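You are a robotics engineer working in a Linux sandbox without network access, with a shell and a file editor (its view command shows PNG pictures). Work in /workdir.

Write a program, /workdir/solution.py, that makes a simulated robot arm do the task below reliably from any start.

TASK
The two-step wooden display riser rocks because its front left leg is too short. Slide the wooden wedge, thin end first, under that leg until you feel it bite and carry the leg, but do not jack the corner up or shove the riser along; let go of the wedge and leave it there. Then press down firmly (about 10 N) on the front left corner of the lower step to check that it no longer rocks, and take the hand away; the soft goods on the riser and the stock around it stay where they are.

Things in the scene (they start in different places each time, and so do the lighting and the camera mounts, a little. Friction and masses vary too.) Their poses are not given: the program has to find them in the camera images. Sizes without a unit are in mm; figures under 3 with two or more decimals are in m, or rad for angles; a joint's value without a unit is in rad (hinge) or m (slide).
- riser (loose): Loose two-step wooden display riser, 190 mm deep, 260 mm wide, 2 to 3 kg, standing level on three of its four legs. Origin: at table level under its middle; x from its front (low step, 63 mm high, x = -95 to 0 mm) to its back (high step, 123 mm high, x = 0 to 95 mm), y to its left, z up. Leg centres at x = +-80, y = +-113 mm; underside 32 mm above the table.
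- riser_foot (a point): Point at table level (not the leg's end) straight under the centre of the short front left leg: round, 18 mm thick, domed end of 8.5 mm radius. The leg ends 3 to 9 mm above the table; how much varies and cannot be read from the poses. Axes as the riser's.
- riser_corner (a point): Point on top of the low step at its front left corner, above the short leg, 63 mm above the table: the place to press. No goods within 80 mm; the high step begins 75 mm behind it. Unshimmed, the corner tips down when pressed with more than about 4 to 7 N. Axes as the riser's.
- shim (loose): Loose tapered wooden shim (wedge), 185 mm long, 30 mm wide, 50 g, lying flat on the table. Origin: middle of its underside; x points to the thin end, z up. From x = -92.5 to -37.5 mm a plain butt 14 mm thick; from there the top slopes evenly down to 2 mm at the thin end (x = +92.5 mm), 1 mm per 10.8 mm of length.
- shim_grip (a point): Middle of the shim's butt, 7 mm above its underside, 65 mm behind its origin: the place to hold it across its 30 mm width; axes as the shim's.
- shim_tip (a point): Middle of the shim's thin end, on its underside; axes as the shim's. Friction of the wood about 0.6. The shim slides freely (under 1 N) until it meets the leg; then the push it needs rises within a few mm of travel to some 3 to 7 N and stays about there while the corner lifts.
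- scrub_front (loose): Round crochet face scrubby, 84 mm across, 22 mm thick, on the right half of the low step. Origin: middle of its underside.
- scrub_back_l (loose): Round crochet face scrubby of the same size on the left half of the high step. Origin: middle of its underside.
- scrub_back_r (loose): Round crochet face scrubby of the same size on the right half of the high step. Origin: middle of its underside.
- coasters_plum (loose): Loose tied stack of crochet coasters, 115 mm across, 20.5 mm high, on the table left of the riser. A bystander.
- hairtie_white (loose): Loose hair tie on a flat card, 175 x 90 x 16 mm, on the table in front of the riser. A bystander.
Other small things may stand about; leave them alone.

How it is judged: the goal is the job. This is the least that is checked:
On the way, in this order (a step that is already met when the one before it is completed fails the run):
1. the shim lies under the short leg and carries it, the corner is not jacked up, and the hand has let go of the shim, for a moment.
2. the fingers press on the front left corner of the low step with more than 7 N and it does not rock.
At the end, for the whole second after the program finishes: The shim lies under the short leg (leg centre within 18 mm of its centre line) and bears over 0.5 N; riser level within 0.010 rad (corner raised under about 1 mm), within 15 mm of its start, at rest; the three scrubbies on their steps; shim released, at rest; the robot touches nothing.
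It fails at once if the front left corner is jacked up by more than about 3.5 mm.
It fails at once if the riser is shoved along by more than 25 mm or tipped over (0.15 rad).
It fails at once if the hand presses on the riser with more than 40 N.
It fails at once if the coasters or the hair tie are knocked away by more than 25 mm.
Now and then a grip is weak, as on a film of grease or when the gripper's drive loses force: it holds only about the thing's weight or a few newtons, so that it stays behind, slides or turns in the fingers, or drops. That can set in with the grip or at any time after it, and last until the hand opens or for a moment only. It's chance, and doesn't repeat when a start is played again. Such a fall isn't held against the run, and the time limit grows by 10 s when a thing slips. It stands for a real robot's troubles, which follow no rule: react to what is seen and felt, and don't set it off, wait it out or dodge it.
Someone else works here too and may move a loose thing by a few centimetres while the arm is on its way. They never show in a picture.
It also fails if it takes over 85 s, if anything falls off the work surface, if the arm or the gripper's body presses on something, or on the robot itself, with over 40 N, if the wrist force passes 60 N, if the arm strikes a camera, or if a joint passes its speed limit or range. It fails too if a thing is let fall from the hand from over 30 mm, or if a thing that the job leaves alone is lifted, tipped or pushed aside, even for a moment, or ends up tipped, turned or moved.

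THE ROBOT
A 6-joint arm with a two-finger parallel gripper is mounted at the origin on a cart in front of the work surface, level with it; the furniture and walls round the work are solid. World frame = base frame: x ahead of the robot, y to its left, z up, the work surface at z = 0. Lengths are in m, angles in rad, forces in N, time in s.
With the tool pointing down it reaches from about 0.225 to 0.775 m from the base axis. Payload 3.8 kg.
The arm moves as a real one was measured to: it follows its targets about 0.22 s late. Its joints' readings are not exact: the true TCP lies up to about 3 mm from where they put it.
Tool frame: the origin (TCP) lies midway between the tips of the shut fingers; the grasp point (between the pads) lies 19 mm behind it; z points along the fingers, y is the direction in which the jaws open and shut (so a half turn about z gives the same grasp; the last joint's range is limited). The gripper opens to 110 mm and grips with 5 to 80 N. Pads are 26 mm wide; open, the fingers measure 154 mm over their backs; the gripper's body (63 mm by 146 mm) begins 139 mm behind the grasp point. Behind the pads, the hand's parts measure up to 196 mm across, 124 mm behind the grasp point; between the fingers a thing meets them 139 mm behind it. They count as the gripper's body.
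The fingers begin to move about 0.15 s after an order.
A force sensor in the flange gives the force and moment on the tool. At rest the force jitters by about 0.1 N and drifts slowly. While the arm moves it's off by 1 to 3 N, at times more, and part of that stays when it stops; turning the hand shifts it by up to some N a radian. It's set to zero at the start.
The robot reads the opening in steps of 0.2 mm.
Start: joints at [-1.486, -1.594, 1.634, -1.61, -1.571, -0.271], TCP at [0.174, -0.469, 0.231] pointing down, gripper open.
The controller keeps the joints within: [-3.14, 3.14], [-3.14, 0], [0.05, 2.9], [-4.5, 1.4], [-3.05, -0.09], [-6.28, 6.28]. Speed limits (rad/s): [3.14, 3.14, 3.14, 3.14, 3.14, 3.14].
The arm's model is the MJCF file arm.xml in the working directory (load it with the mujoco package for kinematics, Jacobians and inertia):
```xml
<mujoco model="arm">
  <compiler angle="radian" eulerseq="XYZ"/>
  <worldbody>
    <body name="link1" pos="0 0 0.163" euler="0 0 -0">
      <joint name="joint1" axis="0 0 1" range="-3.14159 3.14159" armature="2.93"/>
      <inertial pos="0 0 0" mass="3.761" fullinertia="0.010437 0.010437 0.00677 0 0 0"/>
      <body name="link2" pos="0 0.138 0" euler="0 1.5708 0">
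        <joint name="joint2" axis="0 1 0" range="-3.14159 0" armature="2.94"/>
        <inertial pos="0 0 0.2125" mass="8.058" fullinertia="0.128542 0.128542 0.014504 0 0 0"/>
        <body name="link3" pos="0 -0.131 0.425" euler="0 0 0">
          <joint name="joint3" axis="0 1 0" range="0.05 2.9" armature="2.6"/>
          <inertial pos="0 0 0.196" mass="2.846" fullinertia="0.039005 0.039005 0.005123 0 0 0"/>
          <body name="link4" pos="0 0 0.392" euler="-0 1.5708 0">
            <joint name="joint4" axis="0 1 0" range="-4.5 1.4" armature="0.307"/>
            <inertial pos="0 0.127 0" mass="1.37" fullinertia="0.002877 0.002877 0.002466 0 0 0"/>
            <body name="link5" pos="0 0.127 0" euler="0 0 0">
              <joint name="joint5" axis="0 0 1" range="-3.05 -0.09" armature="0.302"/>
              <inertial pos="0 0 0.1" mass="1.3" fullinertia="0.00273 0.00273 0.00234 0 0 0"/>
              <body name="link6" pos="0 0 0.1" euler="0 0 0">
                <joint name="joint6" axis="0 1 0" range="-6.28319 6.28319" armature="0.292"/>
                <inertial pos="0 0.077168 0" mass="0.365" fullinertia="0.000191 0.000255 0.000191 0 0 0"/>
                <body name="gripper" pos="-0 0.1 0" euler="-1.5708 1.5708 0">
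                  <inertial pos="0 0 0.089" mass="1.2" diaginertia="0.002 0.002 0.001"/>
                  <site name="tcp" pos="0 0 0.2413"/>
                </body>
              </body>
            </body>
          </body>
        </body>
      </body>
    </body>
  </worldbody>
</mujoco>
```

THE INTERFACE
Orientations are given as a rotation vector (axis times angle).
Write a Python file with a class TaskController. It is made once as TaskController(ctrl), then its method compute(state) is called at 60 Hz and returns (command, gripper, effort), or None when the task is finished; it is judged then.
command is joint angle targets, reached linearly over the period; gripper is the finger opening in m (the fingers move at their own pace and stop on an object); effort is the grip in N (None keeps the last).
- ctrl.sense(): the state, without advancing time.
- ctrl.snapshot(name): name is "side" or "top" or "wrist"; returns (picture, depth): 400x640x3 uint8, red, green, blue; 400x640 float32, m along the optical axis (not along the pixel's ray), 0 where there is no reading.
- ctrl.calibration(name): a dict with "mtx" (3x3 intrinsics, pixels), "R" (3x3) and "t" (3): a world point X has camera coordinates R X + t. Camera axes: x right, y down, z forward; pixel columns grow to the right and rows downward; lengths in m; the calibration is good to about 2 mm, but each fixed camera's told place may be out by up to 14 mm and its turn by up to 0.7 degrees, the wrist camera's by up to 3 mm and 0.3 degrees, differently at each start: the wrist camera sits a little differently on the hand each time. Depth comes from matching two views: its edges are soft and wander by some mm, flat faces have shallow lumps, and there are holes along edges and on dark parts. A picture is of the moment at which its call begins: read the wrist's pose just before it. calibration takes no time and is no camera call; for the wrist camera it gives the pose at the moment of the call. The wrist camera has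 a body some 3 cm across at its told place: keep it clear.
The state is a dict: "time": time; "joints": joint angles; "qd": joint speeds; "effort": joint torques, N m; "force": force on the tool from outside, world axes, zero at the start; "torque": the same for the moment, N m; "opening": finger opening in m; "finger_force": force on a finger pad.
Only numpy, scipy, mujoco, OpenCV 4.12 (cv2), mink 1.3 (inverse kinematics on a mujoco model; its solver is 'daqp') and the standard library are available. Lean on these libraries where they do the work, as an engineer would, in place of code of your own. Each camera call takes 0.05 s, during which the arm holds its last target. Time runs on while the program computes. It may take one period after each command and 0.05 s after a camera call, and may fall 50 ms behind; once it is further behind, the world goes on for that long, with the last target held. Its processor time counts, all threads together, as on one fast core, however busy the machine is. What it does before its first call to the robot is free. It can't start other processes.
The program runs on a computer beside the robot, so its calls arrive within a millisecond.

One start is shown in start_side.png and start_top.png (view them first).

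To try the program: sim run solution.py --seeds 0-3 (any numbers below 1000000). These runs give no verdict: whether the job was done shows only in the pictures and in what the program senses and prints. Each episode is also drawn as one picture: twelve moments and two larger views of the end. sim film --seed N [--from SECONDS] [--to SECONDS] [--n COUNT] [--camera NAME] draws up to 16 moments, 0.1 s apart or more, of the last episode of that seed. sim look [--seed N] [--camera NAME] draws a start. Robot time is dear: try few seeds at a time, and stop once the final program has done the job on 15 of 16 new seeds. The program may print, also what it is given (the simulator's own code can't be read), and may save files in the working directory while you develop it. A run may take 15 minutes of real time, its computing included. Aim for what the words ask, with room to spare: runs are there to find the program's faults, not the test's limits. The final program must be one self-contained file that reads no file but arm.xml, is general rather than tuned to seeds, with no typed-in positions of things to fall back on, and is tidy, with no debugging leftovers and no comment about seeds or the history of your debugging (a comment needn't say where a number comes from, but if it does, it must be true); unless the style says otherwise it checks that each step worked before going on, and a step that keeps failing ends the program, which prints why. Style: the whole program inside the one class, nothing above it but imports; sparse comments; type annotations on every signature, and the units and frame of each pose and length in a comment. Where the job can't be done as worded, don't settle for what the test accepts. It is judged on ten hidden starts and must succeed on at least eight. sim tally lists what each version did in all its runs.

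View /workdir/start_side.png

View /workdir/start_top.png

```bash
cd /workdir; ls -la; cat arm.xml | head -5; sim --help; sim run --help; nproc; python -V
```

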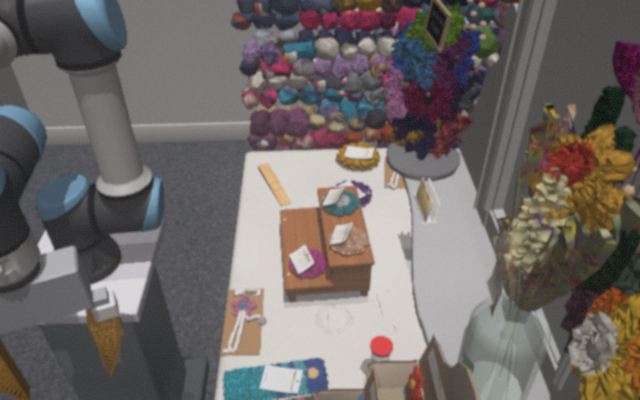

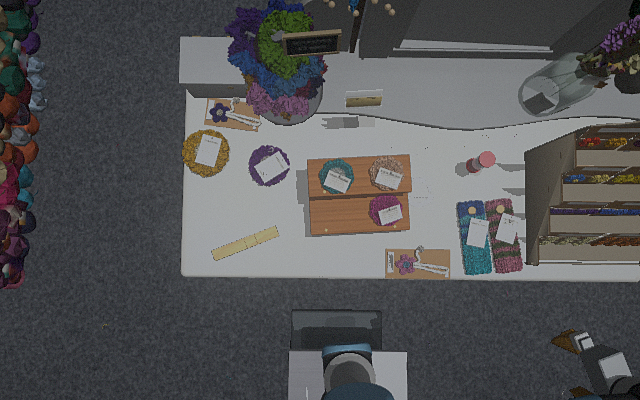

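```text
total 864
drwxr-xr-x  3 agent agent   4096 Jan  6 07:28 .
drwxr-xr-x 23 root  root    4096 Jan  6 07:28 ..
-rw-r--r--  1 agent agent   1907 Jan  1  1970 arm.xml
drwxr-xr-x  2 agent agent   4096 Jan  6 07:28 pics
-rw-r--r--  1 agent agent 390877 Jan  1  1970 start_side.png
-rw-r--r--  1 agent agent 471553 Jan  1  1970 start_top.png
<mujoco model="arm">
  <compiler angle="radian" eulerseq="XYZ"/>
  <worldbody>
    <body name="link1" pos="0 0 0.163" euler="0 0 -0">
      <joint name="joint1" axis="0 0 1" range="-3.14159 3.14159" armature="2.93"/>
usage: sim [-h] {run,look,film,tally} ...

positional arguments:
  {run,look,film,tally}

options:
  -h, --help            show this help message and exit
usage: sim run [-h] [--seeds SEEDS] [--film] program

positional arguments:
  program

options:
  -h, --help     show this help message and exit
  --seeds SEEDS
  --film
4
Python 3.13.15
```

```bash
cd /workdir; mkdir -p dev; cat > dev/cap.py <<'E'
import numpy as np, pickle, time, os
class TaskController:
    def __init__(s,c):
        s.c=c
        d={}
        for n in ("side","top","wrist"):
            d[n]=(c.snapshot(n),c.calibration(n))
        d['s']=c.sense()
        k=len([f for f in os.listdir('dev') if f.startswith('cap_')])
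        pickle.dump(d,open(f'dev/cap_{time.time_ns()}.pkl','wb'))
        np.set_printoptions(precision=4,suppress=True)
        if k==0:
          for n in ("side","top","wrist"): print(n,d[n][1], -np.array(d[n][1]['R']).T@d[n][1]['t'])
          print(d['s'])
    def compute(s,st): return None
E
sim run dev/cap.py --seeds 0-5; sim look --help; sim film --help; ls dev pics
```

```text
seed 0: ran (1.45 s)
  peaks (forces smoothed over 0.04 s; joint_speed as a share of its limit): {'wrist_N': 0.04, 'joint_speed': 0.0}
seed 1: ran (1.45 s)
  peaks (forces smoothed over 0.04 s; joint_speed as a share of its limit): {'wrist_N': 0.04, 'joint_speed': 0.0}
seed 2: ran (1.45 s)
  peaks (forces smoothed over 0.04 s; joint_speed as a share of its limit): {'wrist_N': 0.04, 'joint_speed': 0.0}
seed 3: ran (1.45 s)
  peaks (forces smoothed over 0.04 s; joint_speed as a share of its limit): {'wrist_N': 0.04, 'joint_speed': 0.0}
  printed:
    side {'mtx': array([[548.0612,   0.    , 312.7232],
           [  0.    , 548.0612, 199.0837],
           [  0.    ,   0.    ,   1.    ]]), 'R': array([[ 0.9996, -0.0148,  0.0241],
           [ 0.0087, -0.649 , -0.7608],
           [ 0.0269,  0.7607, -0.6486]]), 't': array([-0.5426,  0.1184,  1.3012])} [ 0.5063 -0.921   0.9471]
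    top {'mtx': array([[524.8199,   0.    , 313.5397],
           [  0.    , 524.8199, 200.6458],
           [  0.    ,   0.    ,   1.    ]]), 'R': array([[-0.0122, -0.9999,  0.0014],
           [-0.9988,  0.0121, -0.0474],
           [ 0.0474, -0.0019, -0.9989]]), 't': array([0.0932, 0.5238, 1.4101])} [0.4574 0.0896 1.4333]
    wrist {'mtx': array([[307.3879,   0.    , 318.6499],
           [  0.    , 307.3879, 200.2757],
           [  0.    ,   0.    ,   1.    ]]), 'R': array([[-0.9378, -0.3473, -0.0001],
           [-0.3386,  0.9143,  0.2222],
           [-0.0771,  0.2084, -0.975 ]]), 't': array([0.0156, 0.4583, 0.5688])} [ 0.2137 -0.5321  0.4527]
    {'time': 0.15, 'joints': array([-1.4863, -1.5943,  1.6338, -1.6103, -1.5708, -0.2713]), 'qd': array([-0.0008,  0.0005,  0.0003,  0.0003,  0.0012, -0.0006]), 'effort': array([ -0.042 , -23.6181, -24.5722,  -2.8773,   0.0049,   0.0218]), 'force': array([ 0.0347, -0.0878, -0.1621]), 'torque': array([-0.0034, -0.0112,  0.0034]), 'finger_force': 0.0, 'opening': 0.110445}
seed 4: ran (1.45 s)
  peaks (forces smoothed over 0.04 s; joint_speed as a share of its limit): {'wrist_N': 0.04, 'joint_speed': 0.0}
seed 5: ran (1.45 s)
  peaks (forces smoothed over 0.04 s; joint_speed as a share of its limit): {'wrist_N': 0.04, 'joint_speed': 0.0}
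6 run
usage: sim look [-h] [--seed SEED] [--camera CAMERA]

options:
  -h, --help       show this help message and exit
  --seed SEED
  --camera CAMERA
usage: sim film [-h] [--seed SEED] [--from START] [--to STOP] [--n N]
                [--camera CAMERA]

options:
  -h, --help       show this help message and exit
  --seed SEED
  --from START
  --to STOP
  --n N
  --camera CAMERA
dev:
cap.py
cap_1799220736711463419.pkl
cap_1799220736815713797.pkl
cap_1799220737119882932.pkl
cap_1799220738880157951.pkl
cap_1799220754844740906.pkl
cap_1799220756177109004.pkl

pics:
```

```bash
cd /workdir; cat > dev/v.py <<'E'
import pickle,glob,cv2,numpy as np
fs=sorted(glob.glob('dev/cap_*.pkl'))
rows=[]
for f in fs:
    d=pickle.load(open(f,'rb'))
    (im,dep),c=d['top']
    v,u=np.mgrid[:400,:640];K=c['mtx']
    P=np.stack([(u-K[0,2])/K[0,0]*dep,(v-K[1,2])/K[1,1]*dep,dep],-1)
    W=(P-c['t'])@c['R']
    h=cv2.applyColorMap(np.clip((W[...,2]+.02)/.16*255,0,255).astype('u1'),cv2.COLORMAP_TURBO);h[dep==0]=0
    rows.append(cv2.resize(np.hstack([im[90:300,160:480,::-1],h[90:300,160:480]]),None,fx=1.5,fy=1.5,interpolation=cv2.INTER_CUBIC))
cv2.imwrite('dev/a.png',np.hstack([np.vstack(rows[:3]),np.vstack(rows[3:])]))
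E
python dev/v.py
```

View /workdir/dev/a.png

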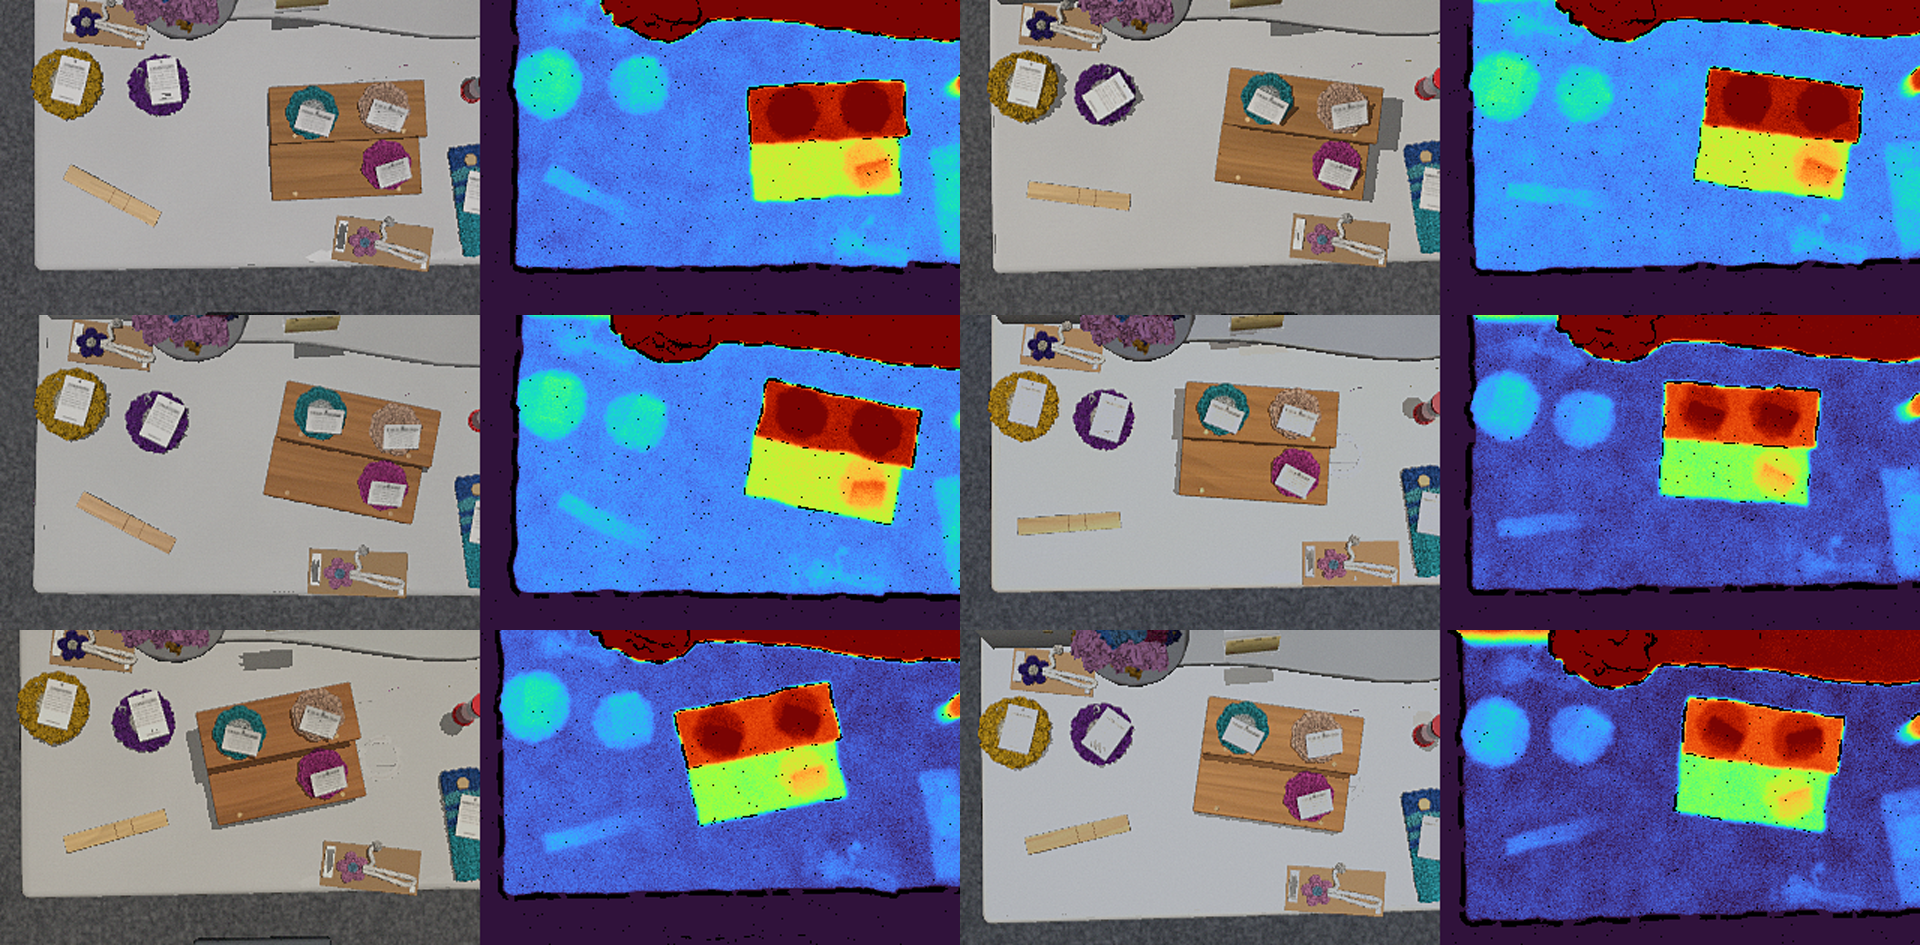

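```bash
cd /workdir; cat > dev/v2.py <<'E'
import pickle,glob,cv2,numpy as np,mujoco
np.set_printoptions(precision=4,suppress=True)
fs=sorted(glob.glob('dev/cap_*.pkl'))
d=pickle.load(open(fs[0],'rb'))
H=np.full((900,900),-.1)
for n in ('top','side'):
    (im,dep),c=d[n]
    v,u=np.mgrid[:400,:640];K=c['mtx']
    P=np.stack([(u-K[0,2])/K[0,0]*dep,(v-K[1,2])/K[1,1]*dep,dep],-1)
    W=((P-c['t'])@c['R'])[dep>0]
    i=((1.3-W[:,0])/.002).astype(int);j=((.9-W[:,1])/.002).astype(int);k=(i>=0)&(i<900)&(j>=0)&(j<900)
    np.maximum.at(H,(i[k],j[k]),W[k,2])
H=cv2.dilate(H,np.ones((2,2)))
h=cv2.applyColorMap(np.clip((H+.1)/.7*255,0,255).astype('u1'),cv2.COLORMAP_TURBO)
for a in np.arange(-.8,1.3,.2):
    i=int((1.3-a)/.002);cv2.line(h,(0,i),(900,i),(200,200,200));cv2.putText(h,f'{a:.1f}',(0,i),0,.4,(255,255,255))
    j=int((.9-a)/.002);cv2.line(h,(j,0),(j,900),(200,200,200));cv2.putText(h,f'{a:.1f}',(j,890),0,.4,(255,255,255))
for z in np.arange(0,.61,.1):
    cv2.putText(h,f'{z:.1f}',(30+int(z*500),20),0,.6,cv2.applyColorMap(np.uint8([[min(255,(z+.1)/.7*255)]]),cv2.COLORMAP_TURBO)[0,0].tolist(),2)
w=np.zeros((900,640,3),'u1');w[:400]=d['wrist'][0][0][...,::-1];w[400:800]=cv2.applyColorMap(np.clip(d['wrist'][0][1]/.5*255,0,255).astype('u1'),cv2.COLORMAP_TURBO)
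cv2.imwrite('dev/a.png',np.hstack([h,w]))
m=mujoco.MjModel.from_xml_path('arm.xml');dd=mujoco.MjData(m)
for f in fs:
    d=pickle.load(open(f,'rb'));dd.qpos[:]=d['s']['joints'];mujoco.mj_forward(m,dd)
    R=dd.site_xmat[0].reshape(3,3);p=dd.site_xpos[0];c=d['wrist'][1]
    print(p,R.T@(-c['R'].T@c['t']-p),(c['R']@R).ravel())
print(R)
E
python dev/v2.py
```

View /workdir/dev/a.png

```text
[ 0.1742 -0.4687  0.2311] [-0.0732  0.0149 -0.2216] [ 0.0011 -1.      0.0001  0.975   0.0011 -0.2222  0.2222  0.0003  0.975 ]
[ 0.1742 -0.4687  0.2311] [-0.0732  0.0149 -0.2216] [ 0.0011 -1.      0.0001  0.975   0.001  -0.2222  0.2222  0.0003  0.975 ]
[ 0.1742 -0.4687  0.2311] [-0.0732  0.0149 -0.2216] [ 0.0011 -1.      0.0001  0.975   0.0011 -0.2222  0.2222  0.0003  0.975 ]
[ 0.1742 -0.4687  0.2311] [-0.0732  0.0149 -0.2216] [ 0.0011 -1.      0.0001  0.975   0.0011 -0.2222  0.2222  0.0003  0.975 ]
[ 0.1742 -0.4687  0.2311] [-0.0732  0.0149 -0.2216] [ 0.0011 -1.      0.0001  0.975   0.0011 -0.2222  0.2222  0.0003  0.975 ]
[ 0.1742 -0.4687  0.2311] [-0.0732  0.0149 -0.2216] [ 0.0011 -1.      0.0001  0.975   0.0011 -0.2222  0.2222  0.0003  0.975 ]
[[-0.3483  0.9374 -0.    ]
 [ 0.9374  0.3483  0.    ]
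 [ 0.      0.     -1.    ]]
```

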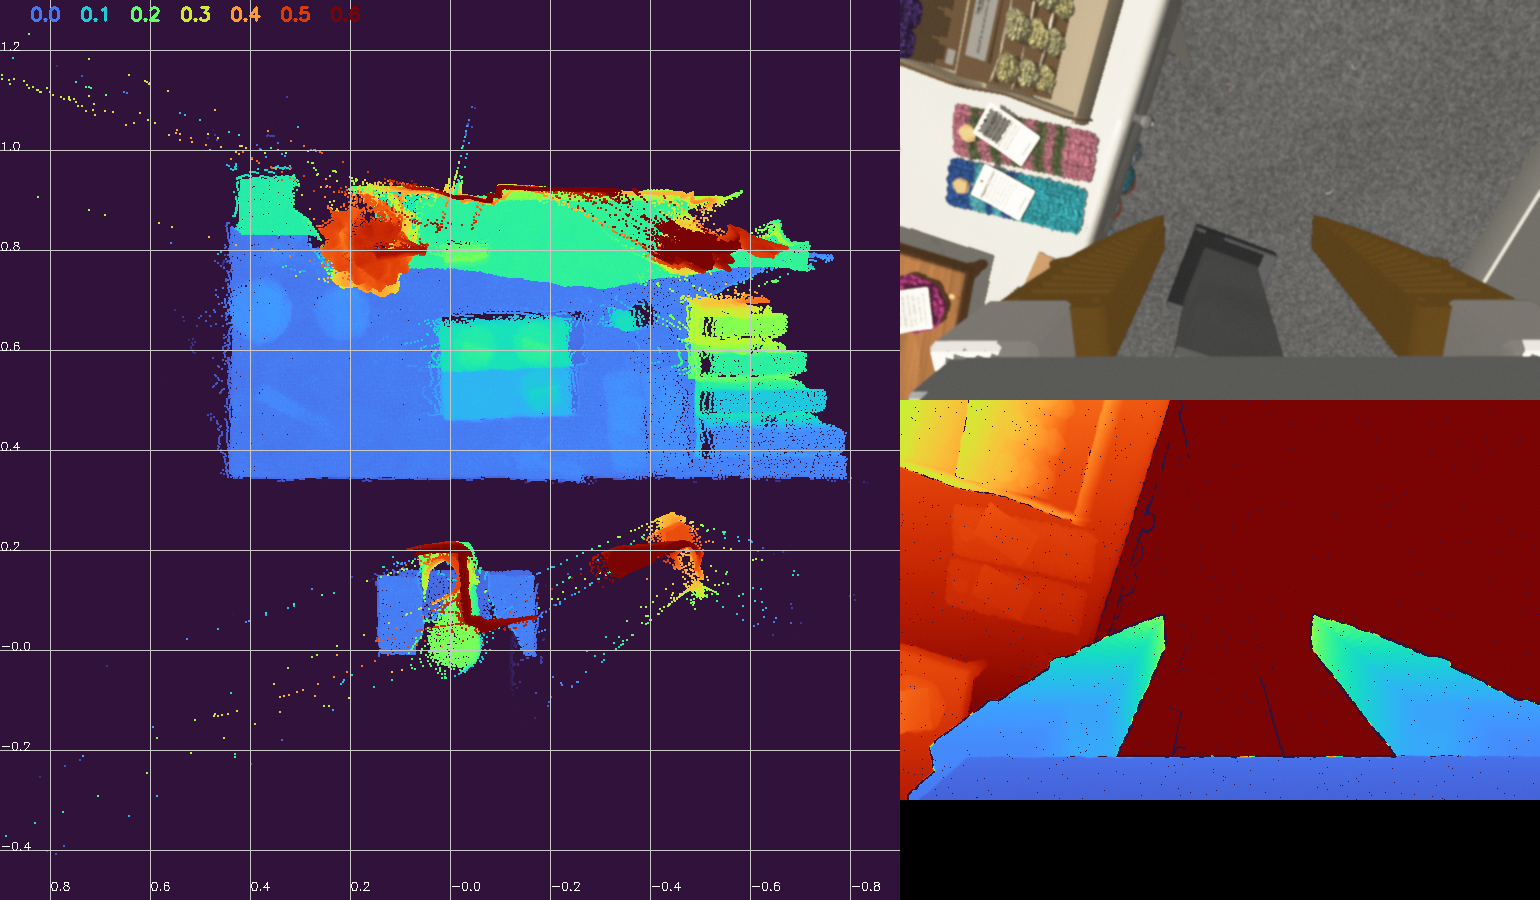

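```bash
cd /workdir; cat > dev/hsv.py <<'E'
import pickle,glob,cv2,numpy as np
for f in sorted(glob.glob('dev/cap_*.pkl')):
    d=pickle.load(open(f,'rb'));im=d['top'][0][0];h=cv2.cvtColor(im,cv2.COLOR_RGB2HSV)
    m=((h[...,0]>8)&(h[...,0]<32)&(h[...,1]>45)&(h[...,2]>70)).astype('u1')
    n,l,st,c=cv2.connectedComponentsWithStats(m)
    for i in range(1,n):
        if st[i,4]>400 and 180<c[i,0]<450 and 150<c[i,1]<290: print(st[i],np.percentile(h[l==i],[10,50,90],axis=0).T.tolist())
    print('table',h[215:225,250:280].mean((0,1)))
h=cv2.cvtColor(d['wrist'][0][0],cv2.COLOR_RGB2HSV);print(h[260,220],h[260,450],h[300,30])
E
python dev/hsv.py
```

```text
[ 339  143  106   81 5383] [[12.0, 14.0, 15.0], [91.0, 143.0, 154.0], [129.0, 143.0, 152.0]]
[202 200  66  41 774] [[16.0, 17.0, 18.0], [85.0, 92.0, 100.0], [179.0, 191.0, 198.0]]
[ 381  234   68   37 1179] [[14.0, 15.0, 16.0], [91.80000000000001, 104.0, 114.0], [143.0, 149.0, 153.0]]
table [ 56.67666667   5.50666667 176.14333333]
[ 336  134  118   96 5668] [[12.0, 14.0, 15.0], [94.0, 145.0, 155.0], [129.0, 143.0, 152.0]]
[211 208  66  41 798] [[15.0, 16.0, 17.0], [93.0, 99.0, 107.0], [165.7, 180.0, 189.0]]
[ 365  245   67   34 1221] [[15.0, 16.0, 17.0], [91.0, 107.0, 117.0], [139.0, 144.0, 148.0]]
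table [ 23.66   5.36 172.51]
[ 290  125  114   96 5647] [[12.0, 13.0, 14.0], [101.60000000000002, 157.0, 169.0], [99.0, 146.0, 156.0]]
[202 209  70  30 831] [[17.0, 18.0, 19.0], [102.0, 111.0, 118.0], [173.0, 188.0, 195.0]]
[ 373  230   68   38 1224] [[15.0, 16.0, 17.0], [97.0, 115.0, 127.0], [139.0, 146.0, 151.0]]
table [ 19.27        74.63666667 180.45666667]
[ 330  135  112   89 5397] [[13.0, 15.0, 16.0], [97.0, 150.0, 160.0], [127.0, 147.0, 159.0]]
[204 211  70  19 767] [[17.0, 18.0, 18.0], [93.0, 104.0, 112.0], [175.0, 188.0, 196.0]]
[ 380  232   67   36 1172] [[15.0, 16.0, 17.0], [91.0, 110.0, 120.0], [142.0, 149.0, 153.0]]
table [ 23.51        61.86333333 179.96666667]
[ 178  127   48   48 1109] [[20.0, 21.0, 22.0], [138.0, 218.0, 248.0], [104.80000000000001, 142.0, 168.0]]
[ 306  134  107   83 5377] [[13.0, 14.0, 15.0], [106.0, 154.0, 164.0], [138.0, 160.0, 168.0]]
[198 221  69  16 750] [[17.0, 20.0, 26.0], [76.0, 94.0, 107.0], [169.0, 178.0, 181.0]]
[ 388  240   65   32 1205] [[14.0, 15.0, 16.0], [79.0, 112.0, 122.0], [155.0, 167.0, 172.0]]
table [ 85.47666667  25.50333333 182.62333333]
[ 172  134   49   49 1154] [[20.0, 22.0, 22.0], [148.3, 217.0, 246.0], [101.0, 138.0, 168.0]]
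[ 315  134  114   91 5733] [[13.0, 14.0, 15.0], [95.0, 143.0, 153.0], [123.20000000000005, 168.0, 178.0]]
[203 213  71  27 788] [[17.0, 19.0, 21.0], [84.0, 94.0, 104.0], [173.7, 179.0, 182.0]]
[ 376  247   68   34 1216] [[15.0, 16.0, 17.0], [93.5, 106.0, 117.0], [159.0, 164.0, 168.0]]
table [ 43.44        69.87666667 179.78      ]
[ 18 175 102] [ 18 195  64] [ 13 157 218]
```

```bash
cd /workdir; cat > dev/ex1.py <<'E'
import numpy as np, pickle, time, cv2, mujoco, mink
class TaskController:
    def __init__(s,c):
        s.c=c; s.m=mujoco.MjModel.from_xml_path('arm.xml'); s.cfg=mink.Configuration(s.m)
        s.task=mink.FrameTask('tcp','site',1.,1.)
        s.q=np.array(c.sense()['joints']); s.cfg.update(s.q)
        T=s.cfg.get_transform_frame_to_world('tcp','site');R=T.rotation().as_matrix()
        s.p=np.r_[T.translation(),np.arctan2(-R[1,0],-R[0,0])]; s.g=.11; s.job=s.run(); s.log=[]; s.shots=[]
    def ik(s,p):
        c,n=np.cos(p[3]),np.sin(p[3]);R=np.array([[-c,-n,0],[-n,c,0],[0,0,-1.]])
        s.task.set_target(mink.SE3.from_rotation_and_translation(mink.SO3.from_matrix(R),p[:3]))
        for _ in range(2): s.cfg.integrate_inplace(mink.solve_ik(s.cfg,[s.task],1.,'daqp',1e-9),1.)
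        s.q=s.cfg.q.copy(); s.p=p
    def move(s,p,T,w=.5):
        a=s.p.copy();p=np.array(p);n=int(T*60)
        for i in range(1,n+1):
            u=i/n;s.ik(a+(p-a)*u**3*(10-15*u+6*u*u));yield
        for i in range(int(w*60)): yield
    def shot(s,n='wrist'):
        st=s.c.sense();cal=s.c.calibration(n);s.shots.append((n,s.c.snapshot(n),cal,st,s.p.copy()))
    def run(s):
        s.shot('top');(im,dep),c=s.shots[0][1:3]
        v,u=np.mgrid[:400,:640];K=c['mtx']
        W=(np.stack([(u-K[0,2])/K[0,0]*dep,(v-K[1,2])/K[1,1]*dep,dep],-1)-c['t'])@c['R']
        h=cv2.cvtColor(im,cv2.COLOR_RGB2HSV)
        m=(h[...,0]>8)&(h[...,0]<32)&(h[...,1]>45)&(h[...,2]>70)&(dep>0)
        P=W[m&(W[...,1]>.2)&(W[...,1]<.44)&(W[...,0]<.56)&(W[...,0]>.33)&(W[...,2]<.04)][:,:2]
        o=P.mean(0);a=np.linalg.svd(P-o)[2][0];a*=-np.sign(a[1]);y=np.arctan2(a[1],a[0])
        Q=W[m&(W[...,2]>.045)&(W[...,2]<.08)&(abs(W[...,1])<.25)&(W[...,0]<.65)][:,:2];k=Q[np.argmax(Q[:,1]-Q[:,0])]
        print(o,y,k)
        yield from s.move([.4,0,.28,-1.4],2,0)
        yield from s.move([*(k+[.03,.04]),.2,-1.57],1.5); s.shot(); s.shot('side')
        s.g=.07
        yield from s.move([*(o-.05*a),.12,y],1.5); s.shot()
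        yield from s.move([*(o-.06*a),.04,y],1); s.shot(); s.shot('top')
        s.g=.03
        yield from s.move([*(k+[0,.16]),.04,-1.57],1.5); s.shot()
        yield from s.move([*(k+[0,.09]),.03,-1.57],1.); s.shot(); s.shot('side')
        s.g=0
        yield from s.move([*(k+[0,.09]),.11,-1.57],1.)
        yield from s.move([*(k+[.02,-.02]),.1,-1.57],1.); s.shot()
        pickle.dump((s.shots,s.log),open(f'dev/ex1_{time.time_ns()}.pkl','wb'))
    def compute(s,st):
        s.log.append((st,s.p.copy()))
        try: next(s.job)
        except StopIteration: return None
        return s.q,s.g,20
E
sim run dev/ex1.py --seeds 0-1
cat > dev/v3.py <<'E'
import pickle,glob,cv2,numpy as np
f=sorted(glob.glob('dev/ex1_*.pkl'))[0]
S,L=pickle.load(open(f,'rb'));o=[]
for n,(im,dep),c,st,p in S:
    if n!='wrist': continue
    v,u=np.mgrid[:400,:640];K=c['mtx']
    W=(np.stack([(u-K[0,2])/K[0,0]*dep,(v-K[1,2])/K[1,1]*dep,dep],-1)-c['t'])@c['R']
    h=cv2.applyColorMap(np.clip((W[...,2]+.01)/.09*255,0,255).astype('u1'),cv2.COLORMAP_TURBO);h[dep==0]=0
    o.append(np.vstack([im[...,::-1],h]))
cv2.imwrite('dev/a.png',np.vstack([np.hstack(o[:3]),np.hstack(o[3:])]))
E
python dev/v3.py
```

View /workdir/dev/a.png

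```text
seed 0: ran (15.8 s)
  peaks (forces smoothed over 0.04 s; joint_speed as a share of its limit): {'wrist_N': 1.12, 'joint_speed': 0.43}
  printed:
    [0.47668119 0.29282991] -2.0521602258872336 [0.52493538 0.04610003]
seed 1: ran (15.8 s)
  peaks (forces smoothed over 0.04 s; joint_speed as a share of its limit): {'wrist_N': 1.12, 'joint_speed': 0.43}
  printed:
    [0.4482985  0.30438556] -1.317078102337344 [0.45937144 0.11945891]
seed 0 drawn, picture: /workdir/pics/film_8_0.png
seed 1 drawn, picture: /workdir/pics/film_8_1.png
2 run
```

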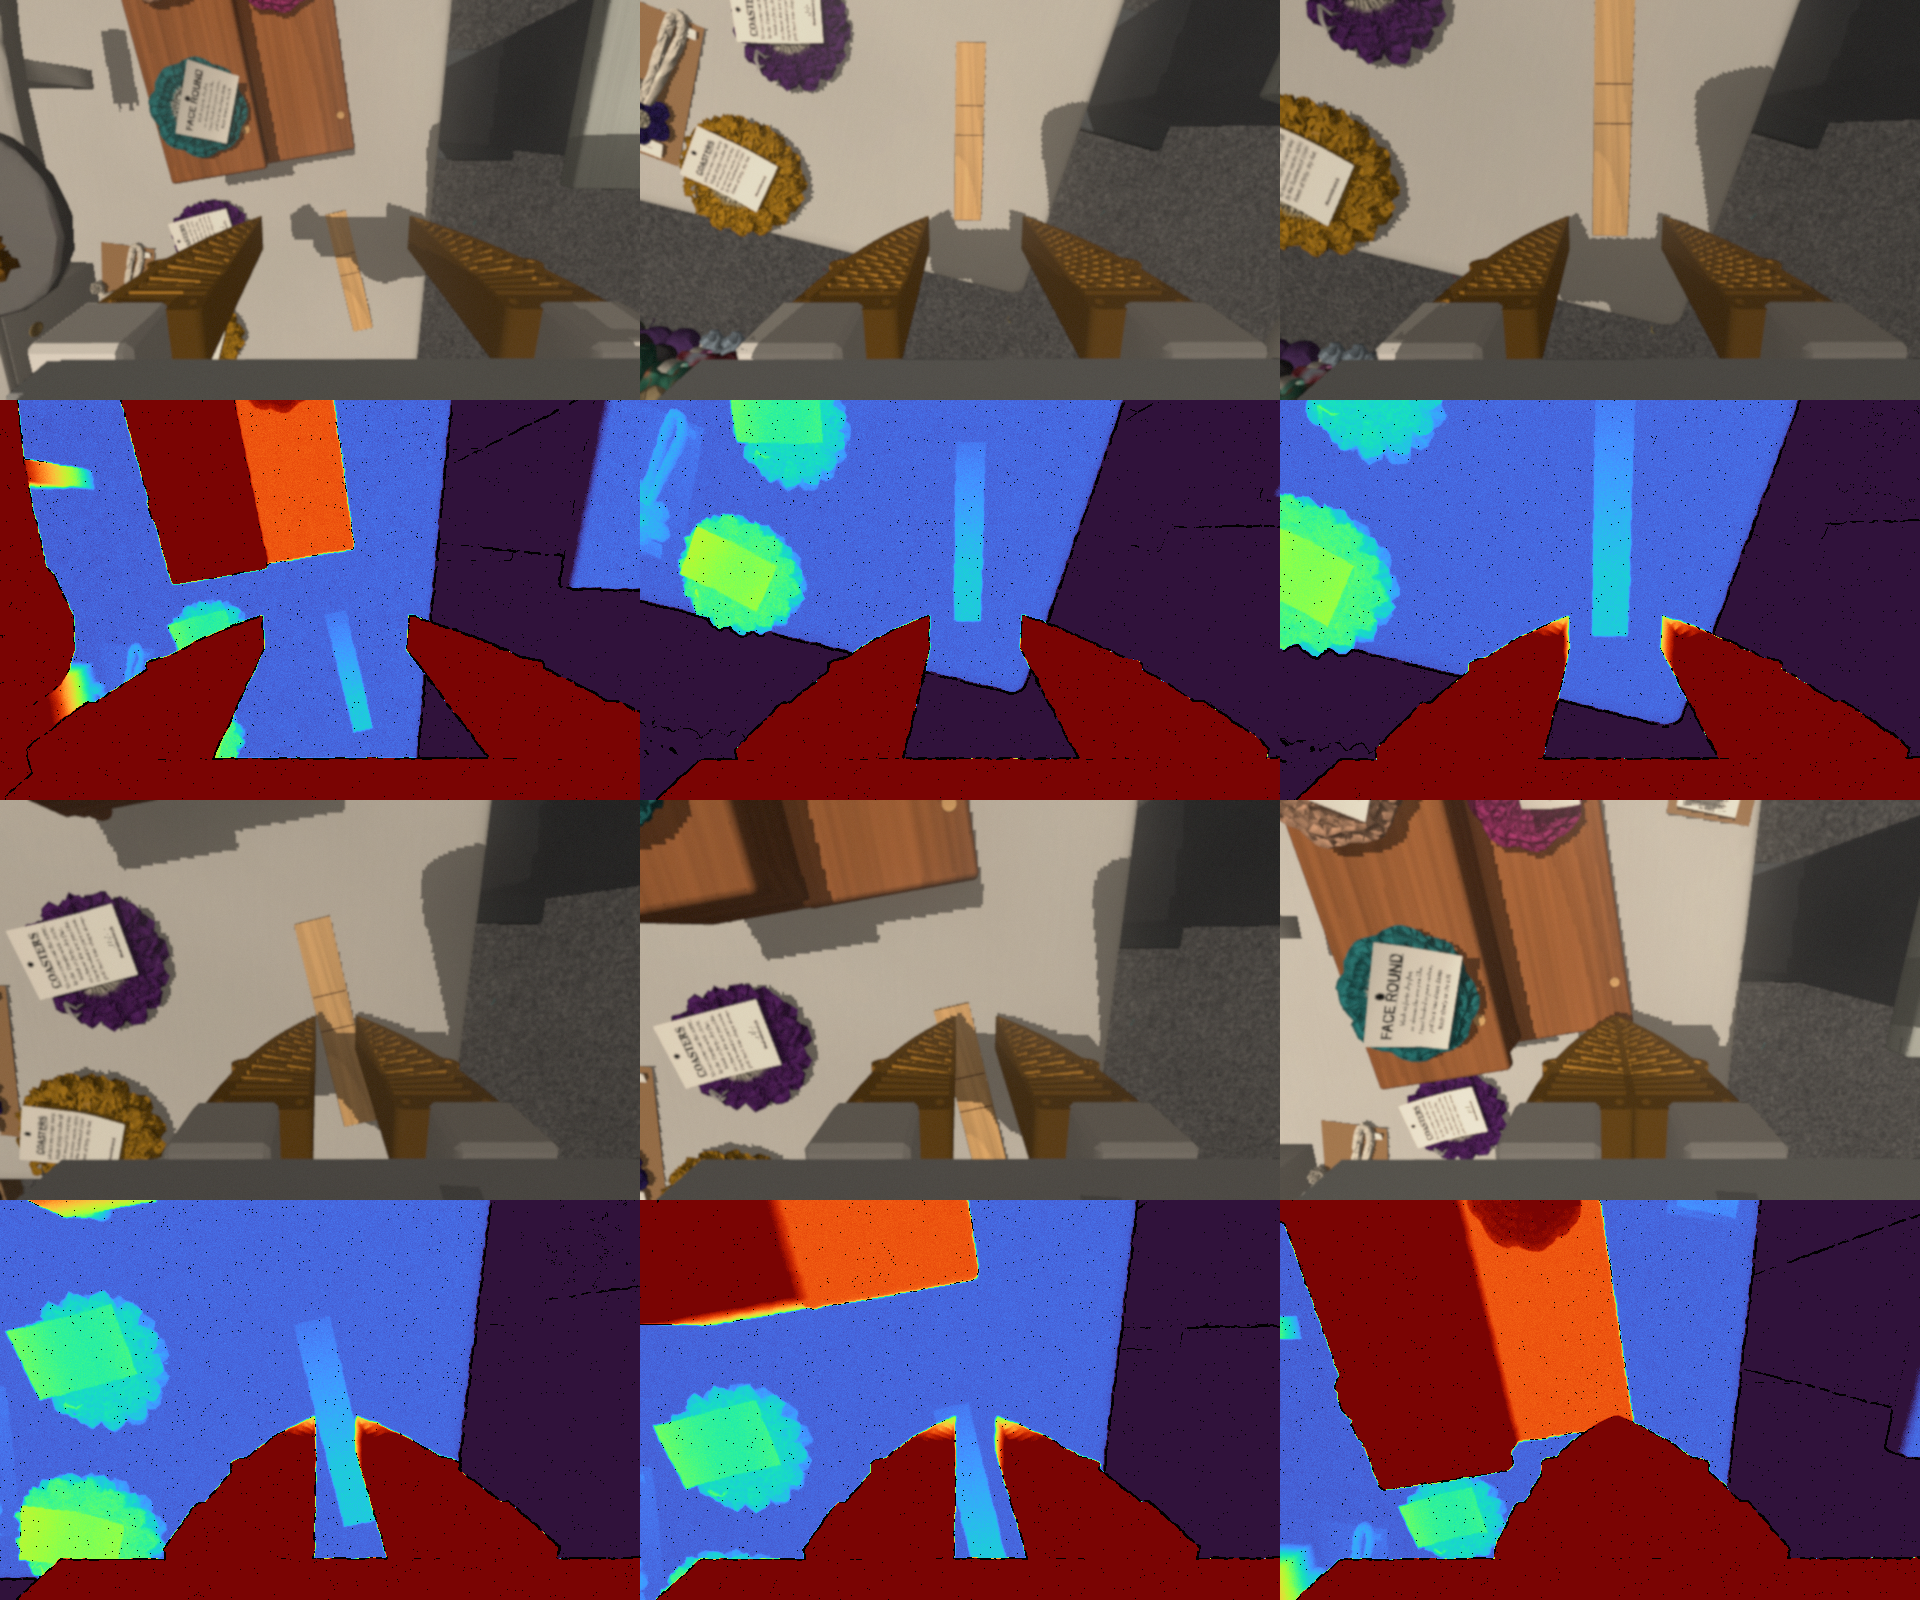

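```bash
cd /workdir; cat > solution.py <<'E'
from collections.abc import Generator, Iterator
from typing import Any

import cv2
import mink
import mujoco
import numpy as np
from scipy.optimize import least_squares
from scipy.spatial import cKDTree
from scipy.spatial.transform import Rotation


class TaskController:
    """Shims the riser's short leg, then presses the corner to see that it no longer rocks.

    Units are m, rad, N and s. Poses are in the world frame unless a comment says otherwise.
    A hand pose is (x, y, z, heading) of the TCP, pointing down; the heading is the direction
    of the tool's -x, the camera's side. A flat pose is (x, y, heading) on the table.
    """

    class Failure(Exception):
        pass

    DT = 1 / 60  # s
    STEP_Z = 0.063  # m above the table, low step
    HIGH_Z = 0.123  # m above the table, high step
    EDGE = (-0.095, 0.130)  # m, riser frame: front and left edge
    FOOT = (-0.080, 0.113)  # m, riser frame
    CORNER = (-0.075, 0.110)  # m, riser frame
    SHIM_LENGTH = 0.185  # m
    SHIM_WIDTH = 0.030  # m
    GRIP_X = 0.0275  # m along the shim from its butt end
    GRIP_Z = 0.004  # m, TCP above the table
    OPEN = 0.060  # m between the fingers
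    EFFORT = 40.0  # N
    STANDOFF = 0.030  # m from the shim's tip to the foot before sliding
    MAX_DEPTH = 0.092  # m of the shim's tip past the foot

    def __init__(self, ctrl: Any) -> None:
        self.ctrl = ctrl
        model = mujoco.MjModel.from_xml_path("arm.xml")
        self.goal = mink.Configuration(model)
        self.actual = mink.Configuration(model)
        self.task = mink.FrameTask("tcp", "site", position_cost=1.0, orientation_cost=1.0)
        self.state = ctrl.sense()
        self.goal.update(np.array(self.state["joints"]))
        self.pose = self.hand()  # commanded hand pose
        self.opening = self.OPEN  # m, commanded
        self.job = self.run()

    def compute(self, state: dict[str, Any]) -> tuple[np.ndarray, float, float] | None:
        self.state = state
        try:
            next(self.job)
        except StopIteration:
            return None
        except self.Failure as reason:
            print(f"Stopped: {reason}")
            return None
        return self.goal.q, self.opening, self.EFFORT

    # Geometry

    @staticmethod
    def wrap(angle: float) -> float:
        return (angle + np.pi) % (2 * np.pi) - np.pi

    @staticmethod
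    def axes(heading: float) -> np.ndarray:
        """Rows: the unit vectors ahead and to the left, world frame."""
        c, s = np.cos(heading), np.sin(heading)
        return np.array([[c, s], [-s, c]])

    def to_world(self, flat: np.ndarray, xy: Any) -> np.ndarray:
        """xy: m in the frame of the flat pose. Returns m, world frame."""
        return flat[:2] + np.asarray(xy) @ self.axes(flat[2])

    def to_local(self, flat: np.ndarray, xy: np.ndarray) -> np.ndarray:
        """xy: m, world frame. Returns m in the frame of the flat pose."""
        return (xy - flat[:2]) @ self.axes(flat[2]).T

    # Motion

    def hand(self) -> np.ndarray:
        """Measured hand pose (m, rad, world frame)."""
        self.actual.update(np.array(self.state["joints"]))
        tcp = self.actual.get_transform_frame_to_world("tcp", "site")
        back = tcp.rotation().as_matrix()[:, 0]
        return np.append(tcp.translation(), np.arctan2(-back[1], -back[0]))

    def command(self, pose: np.ndarray) -> None:
        """pose: hand pose (m, rad, world frame)."""
        turn = mink.SO3.from_z_radians(pose[3]) @ mink.SO3.from_y_radians(np.pi)
        self.task.set_target(mink.SE3.from_rotation_and_translation(turn, pose[:3]))
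        for _ in range(2):
            step = mink.solve_ik(self.goal, [self.task], 1.0, "daqp", damping=1e-9)
            self.goal.integrate_inplace(step, 1.0)
        self.pose = pose

    def wait(self, seconds: float) -> Generator[None, None, np.ndarray]:
        """Holds still and returns the mean force (N, world frame)."""
        forces = []
        for _ in range(round(seconds / self.DT)):
            yield
            forces.append(self.state["force"])
        return np.mean(forces, axis=0)

    def move(self, xy: np.ndarray, z: float, heading: float, speed: float = 0.25,
             settle: float = 0.4) -> Iterator[None]:
        """Straight move to a hand pose (m, rad, world frame); speed is the mean in m/s."""
        start = self.pose
        delta = np.array([*xy, z, heading]) - start
        delta[3] = self.wrap(delta[3])
        seconds = 0.35 + max(np.linalg.norm(delta[:3]) / speed, abs(delta[3]) / (4 * speed))
        for u in np.linspace(0, 1, round(seconds / self.DT) + 1)[1:]:
            self.command(start + delta * u**3 * (10 - 15 * u + 6 * u**2))
            yield
        if settle:
            yield from self.wait(settle)

    def move_z(self, z: float, speed: float = 0.25, settle: float = 0.0) -> Iterator[None]:
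        """z: m, world frame."""
        yield from self.move(self.pose[:2], z, self.pose[3], speed, settle)

    def set_fingers(self, opening: float) -> Iterator[None]:
        """opening: m. Waits until the fingers stand still."""
        self.opening = opening
        yield from self.wait(0.3)
        for _ in range(20):
            before = self.state["opening"]
            yield from self.wait(0.1)
            if abs(self.state["opening"] - before) < 0.0003:
                return

    # Vision

    def view(self, camera: str) -> dict[str, np.ndarray]:
        """A picture as points (m, world frame, levelled on the table) and colours."""
        calibration = self.ctrl.calibration(camera)
        picture, depth = self.ctrl.snapshot(camera)
        turn = np.array(calibration["R"])
        eye = -turn.T @ calibration["t"]
        v, u = np.indices(depth.shape, dtype=np.float32)
        unproject = (np.linalg.inv(calibration["mtx"]).T @ turn).astype(np.float32)
        rays = np.dstack([u, v, np.ones_like(u)]) @ unproject
        depth = cv2.medianBlur(depth, 3)

        sample = eye + rays[::4, ::4] * depth[::4, ::4, None]
        colours = picture[::4, ::4]
        near = (depth[::4, ::4] > 0) & (np.abs(sample[..., 2]) < 0.03)
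        near &= np.linalg.norm(sample[..., :2] - eye[:2], axis=-1) < 0.45
        sample, colours = sample[near], colours[near]
        if len(sample) < 200:
            raise self.Failure(f"the {camera} camera does not see the table")
        design = np.column_stack([sample[:, :2] - eye[:2], np.ones(len(sample))])
        plane = np.array([0.0, 0.0, np.percentile(sample[:, 2], 35)])
        for band in (0.008, 0.005, 0.003, 0.002, 0.002):
            table = np.abs(sample[:, 2] - design @ plane) < band
            plane = np.linalg.lstsq(design[table], sample[table, 2], rcond=None)[0]
        level = Rotation.from_rotvec([-plane[1], plane[0], 0.0]).as_matrix()
        if camera != "wrist":
            level_eye = eye - [0.0, 0.0, plane[2]]
        else:
            level_eye = eye - [0.0, 0.0, plane[2]]
        eye = level_eye
        rays = rays @ level.T.astype(np.float32)
        points = eye.astype(np.float32) + rays * depth[..., None]
        points[depth == 0] = np.nan

        white = np.percentile(colours[table], 70, axis=0).astype(np.float32)
        hsv = cv2.cvtColor(picture.astype(np.float32) / np.maximum(white, 1), cv2.COLOR_RGB2HSV)
        return {"eye": eye, "rays": rays, "points": points, "hsv": hsv}

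    @staticmethod
    def blobs(mask: np.ndarray, size: int) -> list[np.ndarray]:
        """Masks of the larger connected regions, largest first; size: least width in pixels."""
        mask = cv2.morphologyEx(mask.astype(np.uint8), cv2.MORPH_OPEN, np.ones((size, size)))
        _, labels, stats, _ = cv2.connectedComponentsWithStats(mask, connectivity=4)
        areas = stats[1:, cv2.CC_STAT_AREA]
        return [labels == i + 1 for i in np.argsort(-areas)[:12] if areas[i] > 30 * size**2]

    @staticmethod
    def onto(view: dict[str, np.ndarray], pixels: Any, z: Any) -> np.ndarray:
        """Where the pixels' rays reach the height z (m, world frame)."""
        rays = view["rays"][pixels]
        return view["eye"][:2] + rays[:, :2] * ((z - view["eye"][2]) / rays[:, 2])[:, None]

    def find_shim(self, view: dict[str, np.ndarray], close: bool = True) -> np.ndarray | None:
        """Flat pose (m, rad, world frame) of the middle of the butt end, heading to the tip."""
        hue, saturation, value = np.moveaxis(view["hsv"], -1, 0)
        height = view["points"][..., 2]
        wood = (hue > 20) & (hue < 55) & (saturation > 0.19) & (saturation < 0.56) & (value > 0.25)
        mask = wood & ~(np.abs(height - 0.008) > 0.018)
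        best, best_error = None, 0.003  # m rms from the shim's profile
        for blob in self.blobs(mask, 7 if close else 3):
            points = view["points"][blob & np.isfinite(height)]
            if len(points) < 200:
                continue
            middle = points[:, :2].mean(axis=0)
            ahead = np.linalg.eigh(np.cov(points[:, :2].T))[1][:, 1]
            if np.polyfit((points[:, :2] - middle) @ ahead, points[:, 2], 1)[0] > 0:
                ahead = -ahead
            flat = np.append(middle, np.arctan2(ahead[1], ahead[0]))
            local = self.to_local(flat, points[:, :2])
            low, high = np.percentile(local, [0.5, 99.5], axis=0)
            length, width = high - low
            if not ((0.06 if close else 0.16) < length < 0.205 and 0.022 < width < 0.040):
                continue
            profile = self.shim_top(local[:, 0] - low[0])
            error = 1.48 * np.median(np.abs(points[:, 2] - profile)) * (1.0 if close else 0.5)
            if error < best_error:
                flat[:2] = self.to_world(flat, (low[0], 0.0))
                best, best_error = (flat, blob), error
        if best is None:
            return None

        flat, blob = best
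        xy = self.onto(view, blob, 0.010)
        for _ in range(2):
            xy = self.onto(view, blob, self.shim_top(self.to_local(flat, xy)[:, 0]))
        local = self.to_local(flat, xy)
        stations = np.arange(0.055, local[:, 0].max() - 0.012, 0.005)
        stations = np.append(0.008, stations)
        cuts = [local[np.abs(local[:, 0] - x) < 0.004, 1] for x in stations]
        centres = np.array([(x, (c.min() + c.max()) / 2) for x, c in zip(stations, cuts) if len(c)])
        slope, offset = np.polyfit(*centres.T, 1) if len(centres) > 3 else (0.0, 0.0)
        flat = np.append(self.to_world(flat, (0.0, offset)), flat[2] + slope)
        local = self.to_local(flat, xy)
        end = np.percentile(local[(np.abs(local[:, 1]) < 0.008) & (local[:, 0] < 0.02), 0], 4)
        return np.append(self.to_world(flat, (end - 0.0008, 0.0)), flat[2])

    @staticmethod
    def shim_top(x: np.ndarray) -> np.ndarray:
        """Thickness (m) at x m from the butt end."""
        return np.interp(x, [0.055, 0.185], [0.014, 0.002])

    def step_mask(self, view: dict[str, np.ndarray], z: float, band: float) -> np.ndarray:
        """Wood within band m of the height z m."""
        hue, saturation, _ = np.moveaxis(view["hsv"], -1, 0)
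        wood = (hue > 8) & (hue < 45) & (saturation > 0.3)
        return wood & (np.abs(view["points"][..., 2] - z) < band)

    def find_riser(self, view: dict[str, np.ndarray]) -> np.ndarray | None:
        """Rough flat pose (m, rad, world frame) from a picture of the whole riser."""
        height = view["points"][..., 2]
        low = self.step_mask(view, self.STEP_Z, 0.012)
        high = self.step_mask(view, self.HIGH_Z, 0.012)
        for blob in self.blobs(low, 3):
            front = view["points"][blob][:, :2]
            back = view["points"][high][:, :2]
            back = back[np.isfinite(cKDTree(front).query(back, distance_upper_bound=0.11)[0])]
            if len(back) < 200:
                continue
            middle, sides, degrees = cv2.minAreaRect(np.vstack([front, back]) * 1000)
            if abs(min(sides) - 190) > 30 or abs(max(sides) - 260) > 30:
                continue
            heading = np.radians(degrees + (90 if sides[0] > sides[1] else 0))
            if (back.mean(axis=0) - front.mean(axis=0)) @ self.axes(heading)[0] < 0:
                heading += np.pi
            return np.append(np.array(middle) / 1000, self.wrap(heading))
        return None

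    def fit_riser(self, view: dict[str, np.ndarray], guess: np.ndarray) -> np.ndarray | None:
        """Flat pose (m, rad, world frame) from the low step's front and left edges."""
        blobs = self.blobs(self.step_mask(view, self.STEP_Z, 0.005), 5)
        if not blobs:
            return None
        outlines, _ = cv2.findContours(blobs[0].astype(np.uint8), cv2.RETR_EXTERNAL,
                                       cv2.CHAIN_APPROX_NONE)
        u, v = outlines[0][:, 0].T
        inside = (np.minimum(u, v) > 3) & (u < blobs[0].shape[1] - 4)
        xy = self.onto(view, (v[inside], u[inside]), self.STEP_Z)

        def gaps(flat: np.ndarray) -> np.ndarray:
            return np.abs(self.to_local(flat, xy) - self.EDGE)

        def touching(heading: float) -> np.ndarray:
            local = xy @ self.axes(heading).T
            corner = np.array([np.percentile(local[:, 0], 3), np.percentile(local[:, 1], 97)])
            return np.append((corner - self.EDGE) @ self.axes(heading), heading)

        starts = [touching(guess[2] + turn) for turn in np.arange(-0.4, 0.4, 0.01)]
        start = max(starts, key=lambda flat: np.sum(gaps(flat).min(axis=1) < 0.002))
        flat = least_squares(lambda flat: gaps(flat).min(axis=1), start, loss="arctan",
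                             f_scale=0.002, x_scale=[1, 1, 10]).x
        if np.min(np.sum(gaps(flat) < 0.002, axis=0)) < 40:
            return None
        return flat

    def run(self) -> Iterator[None]:
        yield
E
cat > dev/t1.py <<'E'
import pickle,glob,cv2,numpy as np,sys,time
sys.path.insert(0,'.')
from solution import TaskController as T
np.set_printoptions(precision=4,suppress=True)
class C:
    def sense(s): return {'joints':[-1.486,-1.594,1.634,-1.61,-1.571,-.271]}
    def snapshot(s,n): return s.s
    def calibration(s,n): return s.c
c=C();t=T(c)
if __name__=='__main__':
  for f in sorted(glob.glob('dev/cap_*.pkl')):
    c.s,c.c=pickle.load(open(f,'rb'))['top'];t0=time.time();v=t.view('top');print(t.find_shim(v,False),t.find_riser(v),time.time()-t0)
  for f in sorted(glob.glob('dev/ex1_*.pkl')):
    S,L=pickle.load(open(f,'rb'));print()
    for n,c.s,c.c,st,p in S:
        if n=='side':continue
        t0=time.time();v=t.view(n)
        if n=='top': r=t.find_riser(v);print(n,t.find_shim(v,False),r); g=r if r is not None else g
        else: print(n,t.find_shim(v),t.fit_riser(v,g),v['eye'][2]+(c.c['R'].T@c.c['t'])[2],time.time()-t0)
E
python dev/t1.py
```

```text
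[ 0.5255  0.3937 -2.0699] [ 0.5677 -0.0997  0.0394] 0.08875608444213867
[ 0.5231  0.3728 -2.0535] [ 0.5936 -0.0959 -0.2038] 0.07254147529602051
[ 0.4298  0.3797 -1.3186] [ 0.5751 -0.0011  0.1845] 0.06830644607543945
[ 0.4963  0.3857 -1.7306] [ 0.5721 -0.0936 -0.1679] 0.06650185585021973
[ 0.4645  0.4036 -1.5235] [ 0.5942 -0.0253 -0.0986] 0.058402299880981445
[ 0.4752  0.3774 -1.3727] [ 0.5947 -0.0615 -0.18  ] 0.07091498374938965

top [ 0.4292  0.3814 -1.3184] [0.5744 0.0007 0.1849]
wrist [ 0.4383  0.3774 -1.3305] [ 0.581  -0.0074  0.1679] -0.0006685446875612233 0.11298918724060059
wrist [ 0.4354  0.377  -1.3327] None -0.0008902465539238347 0.05710268020629883
wrist [ 0.4354  0.3774 -1.3318] None -0.000986407712119608 0.0665590763092041
top [ 0.4313  0.3741 -1.3181] [ 0.5755 -0.0017  0.1769]
wrist [ 0.439   0.3766 -1.3459] None -0.0009137131232732076 0.07242131233215332
wrist None [ 0.5786 -0.0063  0.1638] -0.000764826046476097 0.09101033210754395
wrist None [ 0.5811 -0.0083  0.1633] -0.0005946499974383568 0.0894768238067627

top [ 0.5248  0.373  -2.0542] [ 0.5951 -0.095  -0.2153]
wrist [ 0.5057  0.3588 -2.0755] [ 0.5822 -0.0954 -0.2076] -0.0003985896360390595 0.07822871208190918
wrist [ 0.5082  0.3758 -2.0538] None -0.0008339625620001345 0.056931495666503906
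wrist [ 0.5085  0.3758 -2.0566] None -0.0011163281621771048 0.05960988998413086
top None [ 0.5938 -0.0967 -0.2003]
wrist None None -0.0008446428947129769 0.048055410385131836
wrist None [ 0.5812 -0.094  -0.2072] -0.0007503122045898758 0.0840308666229248
wrist None [ 0.5831 -0.0955 -0.2101] -0.0006685078759764429 0.09737873077392578
```

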